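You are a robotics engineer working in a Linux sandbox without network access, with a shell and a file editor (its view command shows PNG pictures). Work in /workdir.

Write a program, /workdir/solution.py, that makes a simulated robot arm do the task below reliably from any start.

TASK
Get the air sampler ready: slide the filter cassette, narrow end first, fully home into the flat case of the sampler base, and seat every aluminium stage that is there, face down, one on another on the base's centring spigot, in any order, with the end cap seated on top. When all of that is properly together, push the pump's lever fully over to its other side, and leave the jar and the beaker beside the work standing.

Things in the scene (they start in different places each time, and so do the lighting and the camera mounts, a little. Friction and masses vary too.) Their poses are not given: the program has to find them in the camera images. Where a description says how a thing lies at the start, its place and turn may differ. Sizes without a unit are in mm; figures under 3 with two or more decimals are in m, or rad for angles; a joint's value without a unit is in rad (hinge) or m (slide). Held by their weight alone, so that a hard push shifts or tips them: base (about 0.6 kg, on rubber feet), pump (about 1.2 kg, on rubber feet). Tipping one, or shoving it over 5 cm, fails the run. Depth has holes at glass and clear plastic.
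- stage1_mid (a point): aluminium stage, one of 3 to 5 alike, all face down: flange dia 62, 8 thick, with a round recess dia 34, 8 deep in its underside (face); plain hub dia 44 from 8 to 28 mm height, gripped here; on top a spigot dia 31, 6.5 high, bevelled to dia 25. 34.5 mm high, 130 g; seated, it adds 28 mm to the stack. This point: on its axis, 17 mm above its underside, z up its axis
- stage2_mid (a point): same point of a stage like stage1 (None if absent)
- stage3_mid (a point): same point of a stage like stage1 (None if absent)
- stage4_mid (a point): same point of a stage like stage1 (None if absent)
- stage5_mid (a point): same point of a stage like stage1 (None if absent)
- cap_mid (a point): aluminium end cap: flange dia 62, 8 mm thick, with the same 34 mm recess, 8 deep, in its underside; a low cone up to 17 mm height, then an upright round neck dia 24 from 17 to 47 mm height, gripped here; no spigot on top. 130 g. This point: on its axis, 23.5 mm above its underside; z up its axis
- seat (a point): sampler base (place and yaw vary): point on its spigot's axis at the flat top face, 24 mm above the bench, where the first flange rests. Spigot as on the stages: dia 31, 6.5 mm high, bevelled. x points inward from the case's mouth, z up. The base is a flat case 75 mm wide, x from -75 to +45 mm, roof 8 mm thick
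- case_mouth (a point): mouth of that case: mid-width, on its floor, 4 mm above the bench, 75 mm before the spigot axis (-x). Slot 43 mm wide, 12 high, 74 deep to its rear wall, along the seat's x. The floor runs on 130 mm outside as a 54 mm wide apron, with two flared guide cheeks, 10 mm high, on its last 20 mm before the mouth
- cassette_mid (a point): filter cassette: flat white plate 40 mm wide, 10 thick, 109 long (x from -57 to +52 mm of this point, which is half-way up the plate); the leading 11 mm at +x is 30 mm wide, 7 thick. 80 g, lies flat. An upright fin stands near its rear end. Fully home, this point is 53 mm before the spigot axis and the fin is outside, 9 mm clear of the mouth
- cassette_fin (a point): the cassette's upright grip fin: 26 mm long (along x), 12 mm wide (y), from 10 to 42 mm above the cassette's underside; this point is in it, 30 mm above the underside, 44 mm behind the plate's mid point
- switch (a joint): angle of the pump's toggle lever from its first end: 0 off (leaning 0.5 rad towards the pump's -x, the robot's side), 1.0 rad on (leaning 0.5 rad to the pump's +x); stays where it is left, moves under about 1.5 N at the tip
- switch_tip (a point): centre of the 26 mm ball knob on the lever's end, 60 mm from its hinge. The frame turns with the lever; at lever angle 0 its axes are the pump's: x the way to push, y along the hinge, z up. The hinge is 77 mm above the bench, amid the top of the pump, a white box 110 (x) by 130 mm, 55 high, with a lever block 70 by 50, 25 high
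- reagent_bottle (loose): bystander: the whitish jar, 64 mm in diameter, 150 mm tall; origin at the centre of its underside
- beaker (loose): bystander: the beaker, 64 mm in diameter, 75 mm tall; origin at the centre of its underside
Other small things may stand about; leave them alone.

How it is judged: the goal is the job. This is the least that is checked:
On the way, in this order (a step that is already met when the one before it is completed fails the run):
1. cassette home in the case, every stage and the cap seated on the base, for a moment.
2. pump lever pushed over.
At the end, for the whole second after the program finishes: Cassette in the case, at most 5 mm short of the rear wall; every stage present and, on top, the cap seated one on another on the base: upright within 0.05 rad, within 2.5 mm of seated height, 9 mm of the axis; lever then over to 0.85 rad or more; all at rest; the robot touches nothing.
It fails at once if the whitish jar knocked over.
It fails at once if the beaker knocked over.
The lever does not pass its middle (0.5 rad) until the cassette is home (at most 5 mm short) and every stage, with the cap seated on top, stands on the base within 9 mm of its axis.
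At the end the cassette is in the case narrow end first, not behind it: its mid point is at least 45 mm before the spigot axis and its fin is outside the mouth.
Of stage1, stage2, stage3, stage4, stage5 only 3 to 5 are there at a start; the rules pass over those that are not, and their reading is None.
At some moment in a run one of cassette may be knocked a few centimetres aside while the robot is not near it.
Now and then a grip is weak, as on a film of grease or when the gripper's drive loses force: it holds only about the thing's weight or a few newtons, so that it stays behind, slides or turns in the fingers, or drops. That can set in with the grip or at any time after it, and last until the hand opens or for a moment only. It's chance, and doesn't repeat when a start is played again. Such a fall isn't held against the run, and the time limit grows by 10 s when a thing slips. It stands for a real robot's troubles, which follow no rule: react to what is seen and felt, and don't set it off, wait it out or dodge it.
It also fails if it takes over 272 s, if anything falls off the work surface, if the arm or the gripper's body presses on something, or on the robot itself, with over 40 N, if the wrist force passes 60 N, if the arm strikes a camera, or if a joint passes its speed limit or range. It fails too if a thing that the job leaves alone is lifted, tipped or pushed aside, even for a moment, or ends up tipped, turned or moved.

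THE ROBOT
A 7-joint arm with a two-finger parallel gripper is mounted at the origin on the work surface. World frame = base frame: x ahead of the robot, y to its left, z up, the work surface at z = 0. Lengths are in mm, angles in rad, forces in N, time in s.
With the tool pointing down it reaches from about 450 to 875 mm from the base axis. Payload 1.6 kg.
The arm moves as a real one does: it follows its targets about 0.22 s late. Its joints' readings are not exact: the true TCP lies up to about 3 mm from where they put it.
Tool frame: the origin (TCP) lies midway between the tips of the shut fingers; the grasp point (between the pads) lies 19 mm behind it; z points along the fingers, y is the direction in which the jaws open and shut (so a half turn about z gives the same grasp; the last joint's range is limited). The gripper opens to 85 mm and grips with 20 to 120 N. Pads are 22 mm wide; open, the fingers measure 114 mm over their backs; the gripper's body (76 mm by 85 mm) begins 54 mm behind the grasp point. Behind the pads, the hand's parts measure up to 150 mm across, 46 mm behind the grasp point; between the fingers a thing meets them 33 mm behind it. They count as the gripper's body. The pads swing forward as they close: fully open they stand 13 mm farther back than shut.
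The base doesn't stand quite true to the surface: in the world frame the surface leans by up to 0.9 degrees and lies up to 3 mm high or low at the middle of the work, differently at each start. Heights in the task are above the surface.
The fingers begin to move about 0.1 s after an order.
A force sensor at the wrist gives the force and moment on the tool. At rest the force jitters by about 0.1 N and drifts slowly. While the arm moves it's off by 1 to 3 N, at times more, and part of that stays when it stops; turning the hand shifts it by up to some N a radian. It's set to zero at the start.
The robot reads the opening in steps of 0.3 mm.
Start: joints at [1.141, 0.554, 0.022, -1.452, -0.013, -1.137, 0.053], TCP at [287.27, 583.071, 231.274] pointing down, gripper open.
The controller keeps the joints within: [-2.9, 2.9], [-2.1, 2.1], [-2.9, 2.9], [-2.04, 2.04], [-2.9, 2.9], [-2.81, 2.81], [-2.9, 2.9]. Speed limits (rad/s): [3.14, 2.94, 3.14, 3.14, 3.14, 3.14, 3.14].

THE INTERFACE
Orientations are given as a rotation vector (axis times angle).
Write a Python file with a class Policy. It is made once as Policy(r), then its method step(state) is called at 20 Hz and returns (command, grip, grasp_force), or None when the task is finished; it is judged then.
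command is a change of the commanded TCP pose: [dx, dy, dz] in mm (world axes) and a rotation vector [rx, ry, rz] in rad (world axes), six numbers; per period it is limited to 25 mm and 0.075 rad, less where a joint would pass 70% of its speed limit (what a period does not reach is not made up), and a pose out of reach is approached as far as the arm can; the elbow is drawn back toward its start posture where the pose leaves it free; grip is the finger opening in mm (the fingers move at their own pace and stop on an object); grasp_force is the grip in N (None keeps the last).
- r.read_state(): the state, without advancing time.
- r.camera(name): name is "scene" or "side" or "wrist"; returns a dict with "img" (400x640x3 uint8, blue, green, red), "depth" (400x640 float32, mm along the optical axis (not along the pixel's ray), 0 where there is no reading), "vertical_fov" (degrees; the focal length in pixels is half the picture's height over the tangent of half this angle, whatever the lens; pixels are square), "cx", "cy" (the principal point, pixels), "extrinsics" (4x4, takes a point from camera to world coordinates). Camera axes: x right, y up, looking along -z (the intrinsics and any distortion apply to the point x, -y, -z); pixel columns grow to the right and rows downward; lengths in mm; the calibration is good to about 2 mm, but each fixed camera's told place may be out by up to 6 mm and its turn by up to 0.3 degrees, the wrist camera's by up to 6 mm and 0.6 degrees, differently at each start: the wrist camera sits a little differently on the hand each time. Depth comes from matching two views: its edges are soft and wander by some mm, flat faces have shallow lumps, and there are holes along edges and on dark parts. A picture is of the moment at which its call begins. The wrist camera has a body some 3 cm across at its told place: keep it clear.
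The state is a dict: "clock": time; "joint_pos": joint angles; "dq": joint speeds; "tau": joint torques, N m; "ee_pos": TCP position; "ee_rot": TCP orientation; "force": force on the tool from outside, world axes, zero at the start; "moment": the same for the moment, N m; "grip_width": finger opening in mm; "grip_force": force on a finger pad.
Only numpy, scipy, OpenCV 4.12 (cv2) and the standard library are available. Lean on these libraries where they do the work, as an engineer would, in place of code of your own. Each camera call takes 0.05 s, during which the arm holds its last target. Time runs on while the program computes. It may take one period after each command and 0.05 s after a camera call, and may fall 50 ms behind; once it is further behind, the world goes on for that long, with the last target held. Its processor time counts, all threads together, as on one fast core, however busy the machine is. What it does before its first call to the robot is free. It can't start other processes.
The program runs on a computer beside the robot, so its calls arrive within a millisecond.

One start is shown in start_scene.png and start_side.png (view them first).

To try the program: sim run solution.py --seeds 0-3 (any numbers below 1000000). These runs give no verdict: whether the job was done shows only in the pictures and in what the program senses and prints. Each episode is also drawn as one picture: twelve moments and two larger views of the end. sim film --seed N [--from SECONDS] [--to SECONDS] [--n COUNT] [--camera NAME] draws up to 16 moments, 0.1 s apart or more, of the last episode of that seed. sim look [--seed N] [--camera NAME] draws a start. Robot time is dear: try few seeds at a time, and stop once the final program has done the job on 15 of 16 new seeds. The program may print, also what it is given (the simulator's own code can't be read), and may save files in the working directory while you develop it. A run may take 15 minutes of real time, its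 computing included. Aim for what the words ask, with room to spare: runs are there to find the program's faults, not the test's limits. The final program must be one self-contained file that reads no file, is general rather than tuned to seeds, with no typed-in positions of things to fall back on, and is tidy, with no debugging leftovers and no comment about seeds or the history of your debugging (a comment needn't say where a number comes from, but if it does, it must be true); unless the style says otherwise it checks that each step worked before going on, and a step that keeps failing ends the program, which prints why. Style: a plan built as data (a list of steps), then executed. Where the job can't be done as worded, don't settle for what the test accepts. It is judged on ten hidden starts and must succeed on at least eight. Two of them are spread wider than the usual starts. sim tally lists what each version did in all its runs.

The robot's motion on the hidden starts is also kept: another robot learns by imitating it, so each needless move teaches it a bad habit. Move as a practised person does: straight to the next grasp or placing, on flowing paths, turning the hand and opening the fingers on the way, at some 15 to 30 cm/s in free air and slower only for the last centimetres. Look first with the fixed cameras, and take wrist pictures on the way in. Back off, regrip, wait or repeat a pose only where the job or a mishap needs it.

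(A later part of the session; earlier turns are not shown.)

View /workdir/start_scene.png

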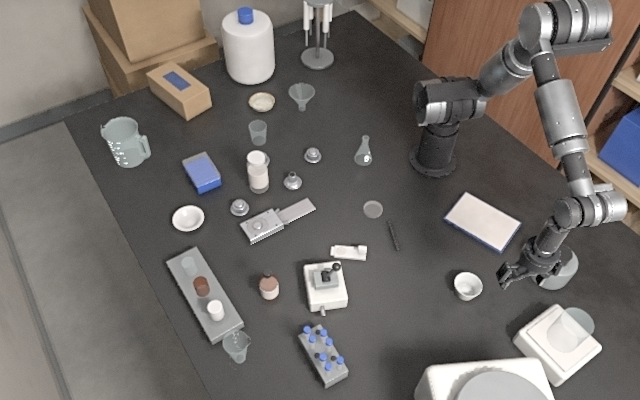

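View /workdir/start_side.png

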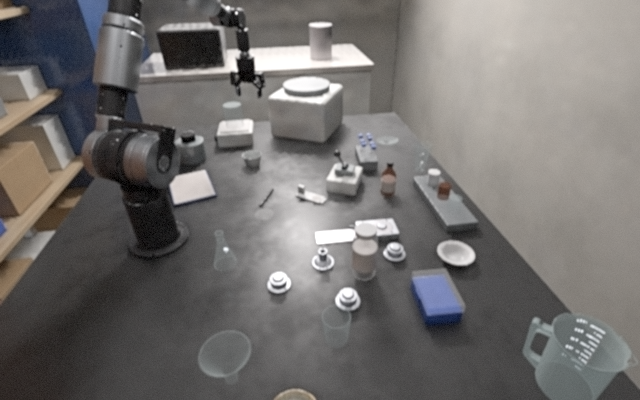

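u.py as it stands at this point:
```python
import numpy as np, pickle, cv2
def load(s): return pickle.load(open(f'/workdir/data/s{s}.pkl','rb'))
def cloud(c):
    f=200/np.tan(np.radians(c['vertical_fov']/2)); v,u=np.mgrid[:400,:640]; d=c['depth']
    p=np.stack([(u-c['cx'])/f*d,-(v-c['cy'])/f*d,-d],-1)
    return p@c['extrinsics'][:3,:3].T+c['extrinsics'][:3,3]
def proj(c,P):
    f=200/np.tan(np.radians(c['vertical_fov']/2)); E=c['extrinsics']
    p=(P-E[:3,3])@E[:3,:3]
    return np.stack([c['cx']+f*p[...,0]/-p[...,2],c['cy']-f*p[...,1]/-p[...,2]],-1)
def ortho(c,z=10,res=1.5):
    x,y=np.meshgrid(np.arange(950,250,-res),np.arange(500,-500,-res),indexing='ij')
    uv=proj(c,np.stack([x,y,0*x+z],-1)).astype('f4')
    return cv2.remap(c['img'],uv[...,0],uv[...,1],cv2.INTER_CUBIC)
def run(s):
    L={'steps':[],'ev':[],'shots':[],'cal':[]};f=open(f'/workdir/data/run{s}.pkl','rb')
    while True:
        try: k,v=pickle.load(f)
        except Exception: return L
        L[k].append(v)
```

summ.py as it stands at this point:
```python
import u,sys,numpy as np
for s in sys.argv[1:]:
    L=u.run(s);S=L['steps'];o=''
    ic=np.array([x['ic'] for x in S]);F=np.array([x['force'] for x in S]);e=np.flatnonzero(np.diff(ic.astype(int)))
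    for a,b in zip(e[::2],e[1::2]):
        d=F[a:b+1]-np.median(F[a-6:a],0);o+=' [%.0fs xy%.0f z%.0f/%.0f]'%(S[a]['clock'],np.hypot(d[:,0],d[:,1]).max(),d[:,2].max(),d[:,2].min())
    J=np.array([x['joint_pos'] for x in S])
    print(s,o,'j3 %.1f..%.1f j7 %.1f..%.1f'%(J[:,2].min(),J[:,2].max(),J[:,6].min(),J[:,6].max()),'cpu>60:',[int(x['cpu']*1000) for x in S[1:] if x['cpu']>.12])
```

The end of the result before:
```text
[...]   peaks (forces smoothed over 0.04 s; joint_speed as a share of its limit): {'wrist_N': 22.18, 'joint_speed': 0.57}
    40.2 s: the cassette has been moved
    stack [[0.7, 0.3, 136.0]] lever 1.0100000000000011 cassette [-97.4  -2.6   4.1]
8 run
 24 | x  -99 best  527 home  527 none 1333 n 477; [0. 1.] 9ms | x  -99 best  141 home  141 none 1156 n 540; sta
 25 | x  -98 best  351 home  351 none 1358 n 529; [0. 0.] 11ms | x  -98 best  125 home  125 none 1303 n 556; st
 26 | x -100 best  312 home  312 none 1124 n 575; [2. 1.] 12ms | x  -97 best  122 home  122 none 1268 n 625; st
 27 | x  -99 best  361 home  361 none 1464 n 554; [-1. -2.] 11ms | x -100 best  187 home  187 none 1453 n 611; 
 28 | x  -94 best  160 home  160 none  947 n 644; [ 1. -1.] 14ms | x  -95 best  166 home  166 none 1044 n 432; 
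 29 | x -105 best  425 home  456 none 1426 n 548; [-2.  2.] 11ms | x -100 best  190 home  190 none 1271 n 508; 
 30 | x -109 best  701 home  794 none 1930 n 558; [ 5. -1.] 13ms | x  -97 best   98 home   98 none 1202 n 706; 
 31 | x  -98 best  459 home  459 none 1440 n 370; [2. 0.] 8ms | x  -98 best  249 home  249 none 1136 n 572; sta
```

```bash
cd /workdir; cat > t14.py <<'F'
import u,sys,cv2,numpy as np
rows=[]
for s in sys.argv[1:]:
    L=u.run(s);sh=[v for v in L['shots'] if v[1]=='scene']
    a,b=(cv2.imdecode(x[2]['img'],1)[50:380,90:480] for x in (sh[0],sh[-1]))
    d=np.clip(cv2.absdiff(cv2.GaussianBlur(a,(0,0),.8),cv2.GaussianBlur(b,(0,0),.8)).astype(int)*4,0,255).astype('u1')
    r=np.hstack([b,d]);cv2.putText(r,s,(5,25),0,.8,(0,255,255),2);rows.append(cv2.resize(r,None,fx=1.25,fy=1.25))
cv2.imwrite('a.png',np.vstack([np.hstack(rows[i:i+2]) for i in range(0,len(rows),2)]))
F
python3 t14.py $(seq 24 31); python3 summ.py $(seq 24 31)
```

View /workdir/a.png

```text
24  [6s xy1 z2/-1] [15s xy2 z10/-1] [22s xy1 z0/-1] [29s xy2 z10/-1] [35s xy1 z0/-0] [38s xy2 z2/-1] j3 -0.5..0.0 j7 -0.8..1.1 cpu>60: []
25  [11s xy2 z5/-1] [17s xy1 z3/-0] [23s xy1 z1/-1] [29s xy2 z10/-0] [36s xy1 z0/-1] [43s xy1 z0/-0] [50s xy1 z0/-0] [53s xy2 z0/-2] j3 -0.8..0.1 j7 -1.6..0.3 cpu>60: []
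26  [9s xy2 z7/-0] [16s xy1 z2/-0] [21s xy1 z-0/-1] [28s xy1 z0/-0] [35s xy0 z1/-0] [38s xy4 z1/-2] j3 -0.5..0.0 j7 -1.0..1.3 cpu>60: []
27  [6s xy3 z3/-1] [12s xy1 z0/-1] [18s xy1 z1/-0] [26s xy1 z2/-0] [33s xy1 z2/-0] [37s xy2 z1/-1] j3 -0.8..0.0 j7 -0.3..1.5 cpu>60: [145]
28  [7s xy2 z2/-1] [15s xy1 z0/-0] [22s xy1 z2/-1] [30s xy1 z4/-0] [38s xy1 z4/-0] [44s xy1 z4/-1] [51s xy5 z3/-0] [54s xy5 z1/-2] j3 -0.6..0.3 j7 -2.2..1.4 cpu>60: []
29  [7s xy2 z2/-0] [14s xy1 z7/-0] [21s xy1 z0/-1] [27s xy1 z2/-0] [35s xy1 z0/-0] [43s xy1 z0/-0] [49s xy1 z3/-0] [53s xy3 z0/-1] j3 -0.5..0.1 j7 -0.8..1.8 cpu>60: [130]
30  [6s xy1 z1/-1] [12s xy1 z-0/-1] [19s xy1 z1/-0] [26s xy1 z0/-0] [31s xy1 z1/-1] [35s xy5 z4/-1] j3 -0.6..0.0 j7 -1.0..1.0 cpu>60: []
31  [7s xy2 z5/-1] [13s xy2 z12/-1] [18s xy0 z0/-0] [25s xy1 z0/-1] [32s xy1 z6/-0] [40s xy0 z2/-1] [44s xy5 z1/-1] [48s xy5 z3/-3] j3 -0.6..0.1 j7 -1.7..1.1 cpu>60: []
```

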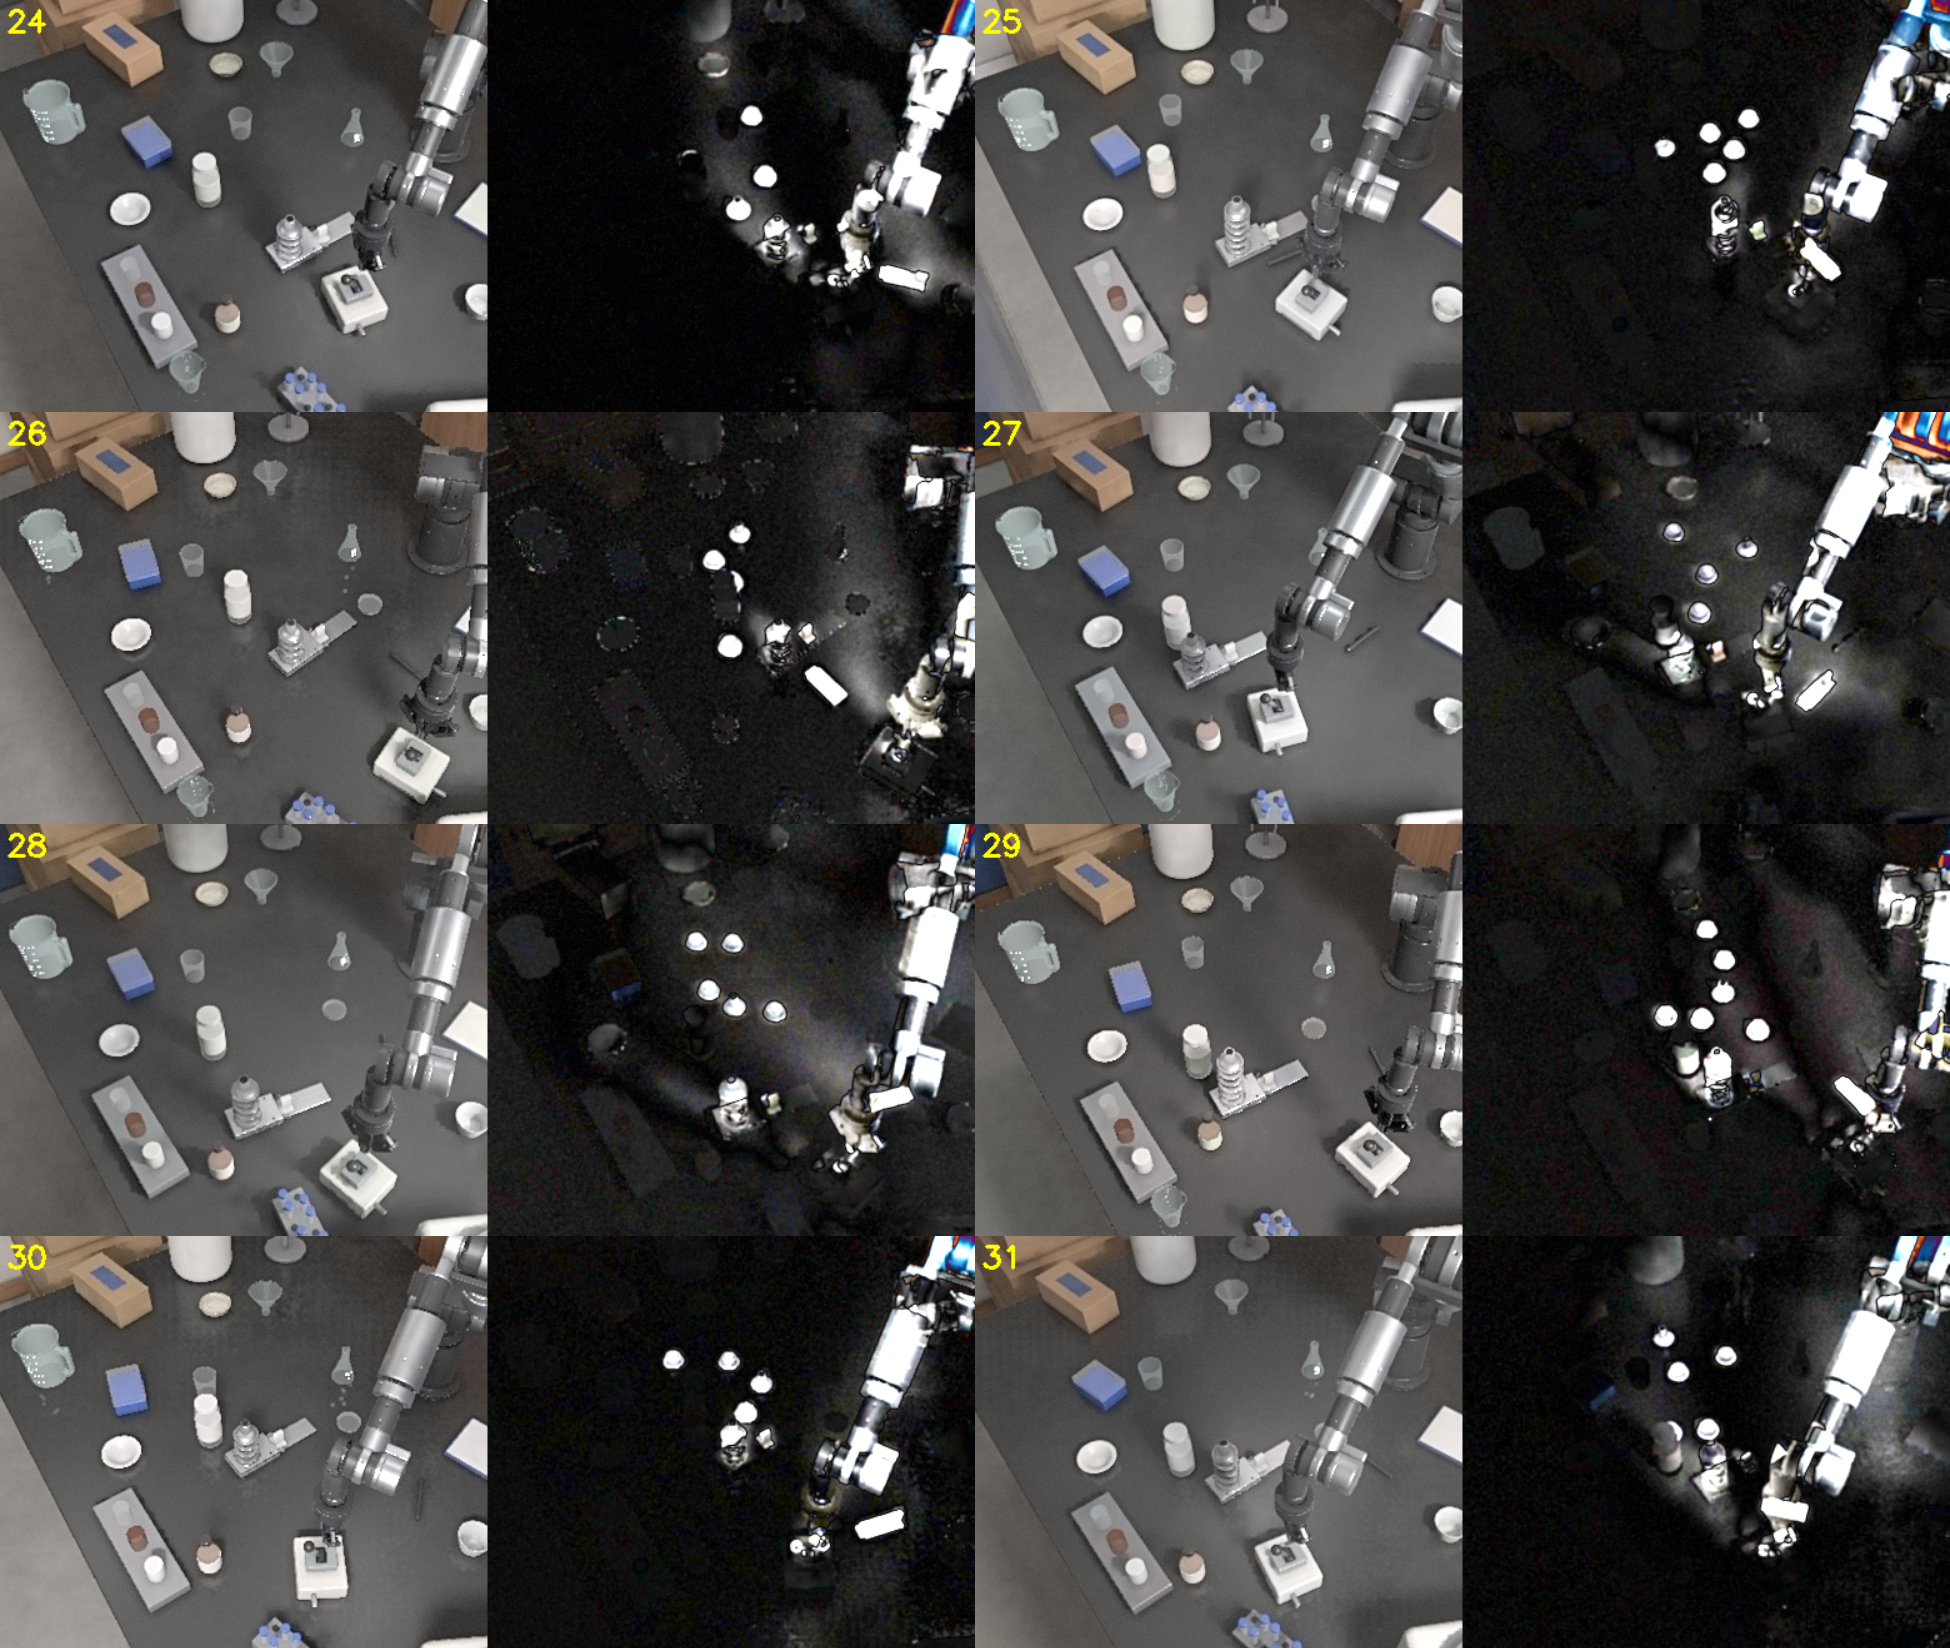

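```bash
cd /workdir; sed -n '/^class Policy/,/# ---- choosing grasps/p' solution.py
```

```bash
cd /workdir; sed -n '/    def carry(self/,$p' solution.py
```

```text
class Policy:
    """Actions are generators that yield once per control period."""

    def __init__(self, robot):
        self.robot = robot
        self.arm = self.clutter = None
        self.wrist_shot = self.told_mount = self.mount = None     # the wrist camera's lens, and its pose on the hand
        self.fixed_cameras = []     # their poses in the base's frame
        self.base = self.pump = self.cassette = None
        self.loose, self.stack, self.jars = [], [], []
        self.base_as_surveyed, self.base_evidence = None, 0.0
        self.finished = set()     # the parts whose steps are done
        self.knock_evidence = 150.0     # mm^2 of picture it takes to believe that the cassette has been moved
        self.held = None     # the part being carried
        self.in_hand = self.as_gripped = None     # its pose in the tool frame, now and at first
        self.picked_at, self.held_width = None, 0.0
        self.checked_grip = 0.0, 0.0     # opening and pad force when the held part was last measured
        self.leave_z = 0.0     # the height the hand has to reach before it may move sideways
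        self.run = self.execute()

    def step(self, state):
        if self.arm:
            self.arm.read(state)
        try:
            next(self.run)
        except StopIteration:
            return None
        return self.arm.command()

    def plan(self):
        stages = sorted((p for p in self.loose if p.shape is STAGE), key=lambda p: apart(p.pose, self.base.pose))
        return [Step("slide the cassette home", self.load_cassette, self.cassette),
                *(Step(f"seat stage {k + 1} of {len(stages)}", self.seat, p) for k, p in enumerate(stages)),
                Step("seat the cap", self.seat, next(p for p in self.loose if p.shape is CAP)),
                Step("push the lever over", self.push_lever, self.pump)]

    def execute(self):
        for _ in range(TRIES):
            try:
                self.survey()
                break
            except Mishap as trouble:
                print(f"Looking for the work: {trouble}")
        else:
            print("Stopping: the work is not all to be found.")
            return
        plan, tries, troubled = self.plan(), Counter(), None
        while step := next((s for s in plan if s.part not in self.finished), None):
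            tries[step] += 1
            if tries[step] > TRIES:
                print(f"Stopping: could not {step.name} in {TRIES} tries.")
                return
            try:
                if troubled:
                    yield from self.recover(troubled)
                troubled = step.part
                yield from step.action(step.part)
            except Mishap as trouble:
                print(f"{self.arm.clock:.1f} s: {step.name}: {trouble}")
            else:
                print(f"{self.arm.clock:.1f} s: {step.name}: done")
                self.finished.add(step.part)
                troubled = None
        yield from self.settle()

    # ---- looking

    def fixed_views(self, cameras=None):
        """Pictures by the two fixed cameras, taken to be where `cameras` has them or else where they are told to be."""
        shots = [self.robot.camera(name) for name in ("scene", "side")]
        return [View({**shot, "depth": cv2.medianBlur(shot["depth"], 3)}, camera, 2.0)
                for shot, camera in zip(shots, cameras or [shot["extrinsics"] for shot in shots])]

    def survey(self):
        """Calibrates the wrist camera, finds the bench and the work, and maps the rest."""
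        state, shot = self.robot.read_state(), self.robot.camera("wrist")
        tool = pose(state["ee_pos"], rotvec=state["ee_rot"])
        self.told_mount = inv(tool) @ shot["extrinsics"]
        self.mount = true_mount(shot, self.told_mount, state["grip_width"])
        self.wrist_shot = shot
        views = self.fixed_views()
        lean = np.mean([rotvec_of(view.bench()) for view in views], axis=0)
        spot = View(shot, tool @ self.mount, 0.6).bench()[:3, 3]
        levelling = pose((*spot[:2], 0)) @ inv(pose(spot, rotvec=lean))
        self.arm = Arm(state, levelling)
        for view in views:
            view.camera = levelling @ view.camera
            view.level()

        things = recognise(views, (BASE, PUMP, JAR, CASSETTE, STAGE, CAP))
        for shape, least in ((BASE, 1), (PUMP, 1), (CASSETTE, 1), (CAP, 1), (STAGE, 3)):
            if sum(part.shape is shape for part, _ in things) < least:
                raise Mishap(f"a {shape.name} is not to be seen")
        shift = np.median([(b - a)[:2, 3] for _, (a, b) in things if a is not None and b is not None], axis=0) / 2
        for view, sign in zip(views, (1, -1)):
            view.camera, view.heights = pose((*(sign * shift), 0)) @ view.camera, None
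        for part, (a, b) in things:
            part.pose[:2, 3] += shift * (int(b is None) - int(a is None))
            part.pose[2, 3] = 0

        parts = [part for part, _ in things]
        self.base, self.pump, self.cassette = (next(p for p in parts if p.shape is s) for s in (BASE, PUMP, CASSETTE))
        knob = np.concatenate([view.around(self.pump.pose, (-60, -30, 110), (60, 30, 155), 500)[0] for view in views])
        if np.sign(apply(inv(self.pump.pose), knob)[:, 0]).sum() > 0:
            self.pump.pose = self.pump.pose @ pose(yaw=np.pi)
        self.loose = [p for p in parts if p.shape in (STAGE, CAP)]
        self.jars = [p for p in parts if p.shape is JAR]
        self.clutter = Clutter(views, [p for p in parts if p is not self.pump])
        self.base_as_surveyed = self.base.pose
        for view in views:
            fit = view.fit(BASE, self.base.pose, 8, count=1500)
            self.fixed_cameras.append(inv(fit.pose if fit.quality > GOOD_FIT else self.base.pose) @ view.camera)

    def watch_cassette(self):
        """Checks with the fixed cameras that the cassette is still home. If it is not, its step is due again."""
        if self.cassette not in self.finished:
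            return
        places = np.array([(x, 0, FLOOR_HEIGHT) for x in np.arange(FIN_HOME + 4, -200, -4)])
        misfits = np.zeros(len(places) + 1)     # for each place on the apron, and for an empty apron
        for view in self.fixed_views(self.fixed_cameras):
            P, area = view.around(np.eye(4), (-215, -34, -10), (-70, 34, 56), 700)
            local, bare = P - places[:, None], BASE.distance(P)[0]
            d = np.where(CASSETTE.contains(local, 20), np.minimum(CASSETTE.distance(local)[0], bare), bare)
            misfits += view.misfit(np.r_[d, [bare]]).sum(1) * area
        if misfits[:3].min() - misfits.min() > self.knock_evidence:
            print(f"{self.arm.clock:.1f} s: the cassette has been moved")
            self.finished.remove(self.cassette)
            self.cassette.pose = self.base.pose @ pose(places[np.argmin(misfits[:-1])])

    def look(self):
        """A wrist picture, with the fingers left out; also the tool pose at that moment."""
        shot = self.robot.camera("wrist")
        tool = self.arm.levelling @ shot["extrinsics"] @ inv(self.told_mount)
        inner = self.arm.width / 2 - 1
        return View(shot, tool @ self.mount, 0.6).without(
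            tool, ((-13, inner, -60), (13, inner + 18, 2)), ((-13, -inner - 18, -60), (13, -inner, 2)),
            ((-30, -80, -200), (30, 80, -36))), tool

    def in_sight(self, point, within):
        """Whether the wrist camera has a near view of the point, past the fingers."""
        u, v = View(self.wrist_shot, self.arm.tool @ self.mount, 0.6).project(point)
        return 70 < u < 570 and 50 < v < 245 and np.linalg.norm(point - self.arm.tool[:3, 3]) < within

    def best_view_of_base(self):
        """The time on the present path at which the held cassette and the fingers hide least of the base."""
        arm = self.arm
        outline = apply(self.base.pose, [(x, side * (37 if x > MOUTH else 27), 4)
                                         for x in range(-205, 46, 10) for side in (-1, 1)])
        times = arm.time + np.arange(0, arm.time_left + PERIOD, PERIOD)
        scores = []
        for q, weight in zip(arm.path(times), np.linspace(1, 1.3, len(times))):
            u, v = View(self.wrist_shot, hand_pose(q) @ self.mount, 0.6).project(np.r_[outline, [q[:3]]]).T
            scores.append(weight * np.sum((abs(u - u[-1]) > 70) & (0 < u) & (u < 640) & (0 < v) & (v < 250)))
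        return times[np.argmax(scores)] + arm.DELAY + arm.LAG

    def fit_part(self, view, shape, T, slack, aloft=False):
        """Fits a stage, the cap or the cassette, which may be partly in the case."""
        aloft = aloft or T[2, 3] > self.base.pose[2, 3] + 12
        if shape is CASSETTE and self.on_apron(T):
            view = view.without(self.base.pose, ((-77, -45, -9), (50, 45, 40)),
                                ((-99, 22, -9), (-75, 45, 20)), ((-99, -45, -9), (-75, -22, 20)))
            return view.fit(shape, T, slack, free_tilt=not self.in_slot(T), aloft=True)
        return view.fit(shape, T if aloft else view.laid_flat(T), slack, free_tilt=aloft, aloft=aloft)

    def nearest_free(self, part, poses):
        """Of the poses where something like the part was seen, the nearest that is not another part."""
        others = [p for p in self.loose + self.stack + [self.base] if p is not part]
        poses = [T for T in poses if all(apart(T, p.pose) > 45 for p in others)]
        return min(poses, key=lambda T: apart(T, part.pose), default=None)

    def locate(self, part, view, slack):
        """Updates the pose of a part that is about to be gripped. False if the picture does not show it."""
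        shape = part.shape
        fit = self.fit_part(view, shape, part.pose, slack)
        T = fit.pose
        if not convincing(fit, shape, 300 if self.in_slot(T) else 1200):
            fits = [self.fit_part(view, shape, f.pose, 8, aloft=f.quality < 0.9) for f in view.find(shape, 0.3)]
            fits += [self.fit_part(view, shape, pose((*nudge, 0)) @ part.pose, 6)
                     for nudge in corners((-11, -11), (11, 11))]
            best = [f for f in fits if not any(g.area > f.area and apart(f.pose, g.pose) < 20 for g in fits)]
            T = self.nearest_free(part, [f.pose for f in best if convincing(f, shape, 1200)])
        if T is not None:
            part.pose = T
        return T is not None

    def locate_base(self, view, cassette):
        """Refines the base's pose by what the picture shows of it. Fuller and later pictures count more."""
        showing = MOUTH - self.along(cassette) if self.in_slot(cassette) else CASSETTE.high[0]
        view = view.behind(cassette, CASSETTE.low, (showing, 20, 10)).behind(cassette, (-13, -6, 10), (13, 6, 42))
        if self.stack:
            view = view.behind(self.base.pose, (-29, -29, SEAT_HEIGHT), (29, 29, self.seat_pose()[2, 3] + 20))
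        fit = view.fit(BASE, view.laid_flat(self.base.pose), 6 if self.base_evidence else 14, count=10000)
        if fit.quality > 0.7 and fit.area > 800:
            self.base_evidence = self.base_evidence / 3 + fit.area ** 2
            self.base.pose = blend(self.base.pose, fit.pose, fit.area ** 2 / self.base_evidence)

    def check_grip(self, view, tool, play=15):
        """Measures how the held part sits in the fingers; it may have slid by up to `play`."""
        shape = self.held.shape
        self.checked_grip = self.arm.width, self.arm.pad_forces[-1]
        for slack in (4, 20):
            fit = self.fit_part(view, shape, tool @ self.in_hand, slack, aloft=True)
            if convincing(fit, shape, 400):
                self.in_hand = inv(tool) @ fit.pose
                moved = inv(self.as_gripped) @ self.in_hand
                if tilt_of(moved) < 0.12 and np.linalg.norm(moved[:3, 3]) < play:
                    return
        raise Mishap(f"the {shape.name} has slipped in the fingers")

    def along(self, cassette):
        """The fin's x in the base's frame."""
        return (inv(self.base.pose) @ cassette)[0, 3]

    def on_apron(self, cassette):
        T = inv(self.base.pose) @ cassette
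        return -200 < T[0, 3] < FIN_HOME + 8 and abs(T[1, 3]) < 20 and T[2, 3] < 12 and abs(yaw_of(T)) < 0.4

    def in_slot(self, cassette):
        """Whether the cassette's nose is past the mouth."""
        return self.on_apron(cassette) and self.along(cassette) > MOUTH - 95

    def is_seated(self, T):
        off = inv(self.seat_pose()) @ T
        return tilt_of(off) < 0.04 and abs(off[2, 3]) < 2 and np.hypot(*off[:2, 3]) < 5

    def seat_pose(self):
        """Where the underside of the next part belongs."""
        if not self.stack:
            return self.base.pose @ pose((0, 0, SEAT_HEIGHT))
        top = apply(inv(self.base.pose), self.stack[-1].pose[:3, 3])
        top[:2] -= np.clip(top[:2] / 2, -0.6, 0.6)     # the play on the spigot is used to keep to the base's axis
        return self.base.pose @ pose(top + STAGE_PITCH * UP)

    # ---- choosing grasps and paths
```

```text
    def carry(self, goal):
        """Sets off with the part just gripped, and checks that it comes along."""
        self.travel(goal)
        while self.lifted_by() < 9 and self.arm.time_left > 0.3:
            yield from self.tick()
        self.check_grip(*self.look(), play=6)

    def carrying_q(self, T, yaw):
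        """The hand pose that brings the held part to T."""
        return hand_q(T @ inv(self.in_hand), yaw)

    def lower(self, aim, until):
        """Lowers the held part gently to the hand pose `aim()`, up to `until` s before it is there.

        If the grip falters on the way, the part may have slid: the hand stops and measures it again.
        If the part lands early, the hand stops too, and True is returned.
        """
        arm = self.arm
        for _ in range(TRIES):
            arm.move(aim(), duration(arm.goal[2] - aim()[2], GENTLE))
            width, pad_force = self.checked_grip
            while abs(arm.width - width) < 0.7 and arm.pad_forces[-1] > 0.6 * pad_force:
                if arm.time_left <= until:
                    return False
                yield
                if arm.force[2] - np.median(arm.forces, axis=0)[2] > 7:
                    arm.stop(here=True)
                    return True
            arm.stop(here=True)
            for _ in range(4):
                yield from self.tick()
            self.check_grip(*self.look())
        raise Mishap(f"the grip on the {self.held.shape.name} keeps faltering")

    def release(self):
        """Opens the hand and starts to lift it off the part. Returns a picture of the part as it was left."""
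        arm, part = self.arm, self.held
        grip = GRIPS[part.shape]
        part.pose, self.held = arm.tool @ self.in_hand, None
        arm.opening = grip.opening
        yield
        self.watch_cassette()
        for _ in range(20):
            yield
            if arm.width > grip.width + 5:
                break
        arm.free()
        self.leave_z = part.pose[2, 3] + part.shape.high[2] + 10
        rise = self.leave_z + 9 - arm.goal[2]
        arm.move(arm.goal + rise * RISE, duration(rise, CLIMB))
        yield
        yield
        return self.look()[0]

    # ---- the steps

    def load_cassette(self, part):
        if self.in_slot(part.pose):
            yield from self.push_home(part)
        elif self.stack:     # gripping the fin all the way would bring the camera up against the stack
            yield from self.slide_in(part, FIN_STARTED)
            yield from self.push_home(part)
        else:
            yield from self.slide_in(part, FIN_HOME)
        if not self.is_home(part.pose):
            raise Mishap("the cassette is not home")
        if not self.stack:
            self.adopt_wrist_layout()

    def inspect_cassette(self, view, slack=6):
        """Measures the base, and the cassette that lies in its slot."""
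        self.locate_base(view, self.cassette.pose)
        fit = self.fit_part(view, CASSETTE, self.cassette.pose, slack)
        if fit.quality < 0.7 or fit.area < 200 or not self.in_slot(fit.pose):
            raise Mishap("the cassette is not in the slot")
        self.cassette.pose = fit.pose

    def slide_in(self, part, depth):
        """Carries the cassette to the apron and slides it in until its fin is at `depth`."""
        arm, hover = self.arm, 22

        def at(x, lift=0.8):
            return self.carrying_q(self.base.pose @ pose((x, 0, FLOOR_HEIGHT + lift)), yaw_of(self.base.pose))

        def measure():
            view, tool = self.look()
            self.check_grip(view, tool)
            self.locate_base(view, tool @ self.in_hand)

        yield from self.pick(part, lambda: self.choose_fin_grasp(part.pose))
        yield from self.carry(at(FIN_ENTRY, hover))
        moment = self.best_view_of_base()
        while arm.time < moment:
            yield from self.tick()
        measure()
        if arm.time_left > 0.5:
            arm.move(at(FIN_ENTRY, hover), arm.time_left)
            yield from self.until_left(0.15)
            measure()
        if not self.base_evidence:
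            arm.move(at(FIN_ENTRY, hover + 45) + np.r_[45 * self.base.pose[:3, 1], 0, 0, 0], 0.6)
            yield from self.settle()
            measure()
            if not self.base_evidence:
                raise Mishap("the apron is not to be seen")
            arm.move(at(FIN_ENTRY, hover), 0.6)
            yield from self.until_left(0.15)
        arm.move(at(FIN_ENTRY, hover), 0.3)
        yield from self.on_course()
        landed = yield from self.lower(lambda: at(FIN_ENTRY), until=0.1)
        landed = landed or (yield from self.feel_along(-UP, 8, within=3))
        if landed and arm.q[2] > at(FIN_ENTRY, 4)[2]:
            raise Mishap("the cassette has landed on something")
        inward = self.base.pose[:3, 0]
        arm.touch(self.base.pose[:3, 1:3].T)
        arm.move(at(depth), duration(depth - FIN_ENTRY, 65))
        while arm.time_left > 0.6 and (arm.tare - arm.force) @ inward < 6:
            yield from self.tick()
        if arm.time_left < 0.6:
            measure()
            arm.move(at(depth + 0.6), 0.6)
        yield from self.feel_along(inward, 6)
        self.inspect_cassette((yield from self.release()))

    def push_home(self, part):
        """Pushes the cassette the rest of the way, with the hand crosswise so that its camera clears the stack."""
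        arm, hover, inward = self.arm, 36 * RISE, self.base.pose[:3, 0]

        def fin():
            return (inv(self.base.pose) @ part.pose)[:2, 3] - (10, 0)

        turn, first_lean, last_lean = self.choose_push(fin())
        self.travel(self.pushing_q(fin(), turn, first_lean) + hover, 0)
        yield from self.until_left(0.1)
        yield from self.on_course()
        self.base_evidence = 0.0     # with the hand turned so far, the earlier pictures are a little out
        self.inspect_cassette(self.look()[0], 14)
        if self.is_home(part.pose):     # a false alarm: it takes more to raise the next
            self.knock_evidence *= 2
            return
        arm.move(self.pushing_q(fin(), turn, first_lean) + hover, 0.3)
        arm.move(self.pushing_q(fin(), turn, first_lean), 0.6, delay=0.1)
        self.leave_z = FLOOR_HEIGHT + CASSETTE.high[2] + 10
        if (yield from self.feel_along(-UP, 8, within=6)):
            raise Mishap("the fingers have landed on the cassette")
        span = duration(FIN_HOME - fin()[0], 60)
        arm.move(self.pushing_q((FIN_HOME - 4, 0), turn, last_lean), span)
        arm.move(self.pushing_q((FIN_HOME + 0.3, 0), turn, last_lean), 0.6, delay=span - 0.35)
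        yield from self.until_left(0.3)
        arm.touch(np.zeros((1, 3)))
        yield from self.feel_along(inward, 5)
        arm.free()
        pushed = (arm.q - self.pushing_q((FIN_HOME, 0), turn, last_lean))[:3] @ inward
        part.pose = self.base.pose @ pose((FIN_HOME + pushed, 0, FLOOR_HEIGHT))
        arm.move(arm.goal - np.r_[12 * inward, 0, 0, 0], 0.35)
        arm.move(arm.goal + hover, 0.6, delay=0.1)
        yield from self.until_left(0.35)
        self.inspect_cassette(self.look()[0])

    def is_home(self, cassette):
        return self.in_slot(cassette) and self.along(cassette) > FIN_HOME - 2.5

    def adopt_wrist_layout(self):
        """Shifts what only the fixed cameras have seen by their error at the base."""
        offset = (self.base.pose - self.base_as_surveyed)[:3, 3] * (1, 1, 0)
        for part in self.loose + self.jars + [self.pump]:
            part.pose = pose(offset - self.clutter.offset) @ part.pose
        self.clutter.offset = offset

    def seat(self, part):
        if not self.is_seated(part.pose):
            yield from self.put_on_stack(part)
        self.loose.remove(part)
        self.stack.append(part)

    def put_on_stack(self, part):
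        arm, hover = self.arm, 19 * RISE
        grasp = []

        def choose():
            grasp[:] = self.choose_round_grasp(part)
            return grasp[0], grasp[2]

        def seated():
            return self.carrying_q(with_yaw(self.seat_pose(), grasp[1]), grasp[1])

        yield from self.pick(part, choose)
        yield from self.carry(seated() + hover)
        arm.move(seated() + hover, max(arm.time_left, 0.3))
        yield from self.until_left(0.3)
        self.check_grip(*self.look())
        arm.move(seated() + hover, 0.3)
        yield from self.until_left(0.25)
        yield from self.on_course()
        if not (yield from self.lower(seated, until=0.2)):
            arm.touch(np.eye(3)[:2])
            yield from self.feel_along(-UP, 5)
        view = yield from self.release()
        fit = self.fit_part(view, part.shape, part.pose, 5)
        part.pose = fit.pose
        if fit.quality < GOOD_FIT or not self.is_seated(part.pose):
            raise Mishap(f"the {part.shape.name} is not seated")

    def push_lever(self, pump):
        arm, hover = self.arm, 55 * RISE
        first, last = -LEVER_LEAN - 0.2, LEVER_LEAN + 0.02

        def behind_knob(lean):
            """The shut fingers against the knob. They rise with its near side, as friction could jam the lever."""
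            tip = knob_centre(lean) + (-KNOB_RADIUS - 11, 0, 16 * lean - 15)
            return hand_q(pump.pose @ pose(tip) @ FINGERS_DOWN, yaw_of(pump.pose))

        def measure(slack):
            view = self.look()[0]
            fit = view.fit(PUMP, view.laid_flat(pump.pose), slack)
            if fit.quality < 0.6 or fit.area < 3000:
                return None
            pump.pose = fit.pose
            return view.lever_angle(pump.pose)

        self.travel(behind_knob(first) + hover, 0)
        if (yield from self.until_in_sight(apply(pump.pose, (0, 0, 55)), 220)):
            measure(14)
            arm.move(behind_knob(first) + hover, arm.time_left)
        yield from self.until_left(0.2)
        if measure(10) is None:
            yield from self.settle()
            if measure(14) is None:
                raise Mishap("the knob is not to be seen")
        arm.move(behind_knob(first) + hover, 0.3)
        arm.move(behind_knob(first), 0.7)
        yield from self.until_left(0.05)
        self.watch_cassette()
        if self.cassette not in self.finished:
            raise Mishap("the cassette has to go back in first")
        middle = np.arcsin((np.sin(first) + np.sin(last)) / 2)
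        arm.move(behind_knob(last), 1.4, bow=behind_knob(middle) - (behind_knob(first) + behind_knob(last)) / 2)
        yield from self.until_left(1.1)
        arm.touch(np.zeros((1, 3)))
        yield from self.feel_along(pump.pose[:3, 0], 7)
        arm.free()
        arm.move(arm.goal - np.r_[13 * pump.pose[:3, 0], 0, 0, 0], 0.4)
        arm.move(arm.goal + 35 * RISE, 0.55, delay=0.1)
        yield from self.until_left(0)
        angle = measure(5)
        if angle is None or angle < 0.92:
            raise Mishap("the lever is not fully over")
        self.watch_cassette()

    # ---- after a mishap

    def set_down(self):
        """Lowers a part that is still in the fingers: on to its seat or the bench below it, else to where it lay."""
        arm, shape = self.arm, self.held.shape
        self.held_width = 0     # whatever width the fingers have now will do
        below = np.r_[arm.goal[:2], self.picked_at[2], arm.goal[3:]]
        over_base = BASE.contains(apply(inv(self.base.pose), (*below[:2], 5)), 45)
        if shape.is_round and apart(arm.tool @ self.in_hand, self.seat_pose()) < 5:
            below[2] = self.seat_pose()[2, 3] + GRIPS[shape].height
        elif over_base or self.clearance(below[None], arm.width, self.obstacles(), self.load_columns())[0] < 10:
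            below = self.picked_at
            if np.linalg.norm((below - arm.goal)[:2]) > 5:
                self.leave_z = arm.goal[2] + 20
                self.travel(below + 35 * RISE)
        arm.move(below + min(arm.goal[2] - below[2], 35) * RISE, duration(arm.goal[2] - below[2] - 35, CLIMB))
        yield from self.until_left(0.2)
        arm.move(below + RISE, duration(arm.goal[2] - below[2], GENTLE))
        arm.touch(np.zeros((1, 3)))
        yield from self.feel_along(-UP, 5)

    def let_go(self):
        """Frees the hand of a part that it holds badly or has lost, and notes where that should now lie."""
        arm, part = self.arm, self.held
        carried = arm.tool @ self.in_hand
        firm = abs(arm.width - self.held_width) < 1 and arm.pad_forces[-1] > 0.5 * arm.grip_force
        if part is self.cassette and self.on_apron(carried):
            part.pose = carried
        elif firm or self.lifted_by() > 35:
            for _ in range(5):
                yield
            if arm.width > 6:
                yield from self.set_down()
                carried = arm.tool @ self.in_hand
            if self.lifted_by() > 35:
                part.pose = pose((*carried[:2, 3], self.base.pose[2, 3]), yaw_of(carried))
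        self.held = None
        arm.free()

    def recover(self, part):
        """Frees the hand, draws it back, and finds the part again."""
        arm = self.arm
        arm.stop()
        arm.free()
        if part is self.pump:
            arm.move(arm.goal - np.r_[4 * part.pose[:3, 0], 0, 0, 0], 0.3)
            self.leave_z = 160
            return
        if self.held:
            yield from self.let_go()
        if arm.width > 3:     # shut fingers hold nothing, and may be next to something
            arm.opening, arm.next_opening = max(GRIPS[part.shape].opening, arm.opening), None
        for _ in range(12):
            if arm.width < arm.opening - 8:
                yield
        for height in (part.pose[2, 3] + part.shape.high[2] + 15, 130):
            rise = max(height - arm.goal[2], 0)
            arm.move(arm.goal + rise * RISE, duration(rise, CLIMB))
            yield from self.until_left(0)
            for _ in range(3):
                yield
            view = self.look()[0]
            if part.shape.is_round and apart(part.pose, self.base.pose) < 70 and self.inspect_stack(part, view):
                return
            if self.locate(part, view, 14):
                return
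        views = self.fixed_views([self.base.pose @ camera for camera in self.fixed_cameras])
        for view in views:
            view.level()
        seen = [p.pose for p, _ in recognise(views, (CASSETTE, STAGE, CAP)) if p.shape is part.shape]
        T = self.nearest_free(part, seen)
        if T is None:
            raise Mishap(f"the {part.shape.name} is not to be found lying the right way up")
        part.pose = T

    def inspect_stack(self, part, view):
        """Whether the part lies on top of the stack; if it does not, the top is measured anew."""
        fit = self.fit_part(view, part.shape, self.seat_pose() @ pose((0, 0, 3)), 14)
        if fit.quality > GOOD_FIT and fit.area > 1000 and fit.pose[2, 3] > self.seat_pose()[2, 3] - 5:
            part.pose = fit.pose
            return True
        if not self.stack:
            self.locate_base(view, self.cassette.pose)
        elif (fit := self.fit_part(view, STAGE, self.stack[-1].pose, 10)).quality > GOOD_FIT:
            self.stack[-1].pose = fit.pose
        return False
```

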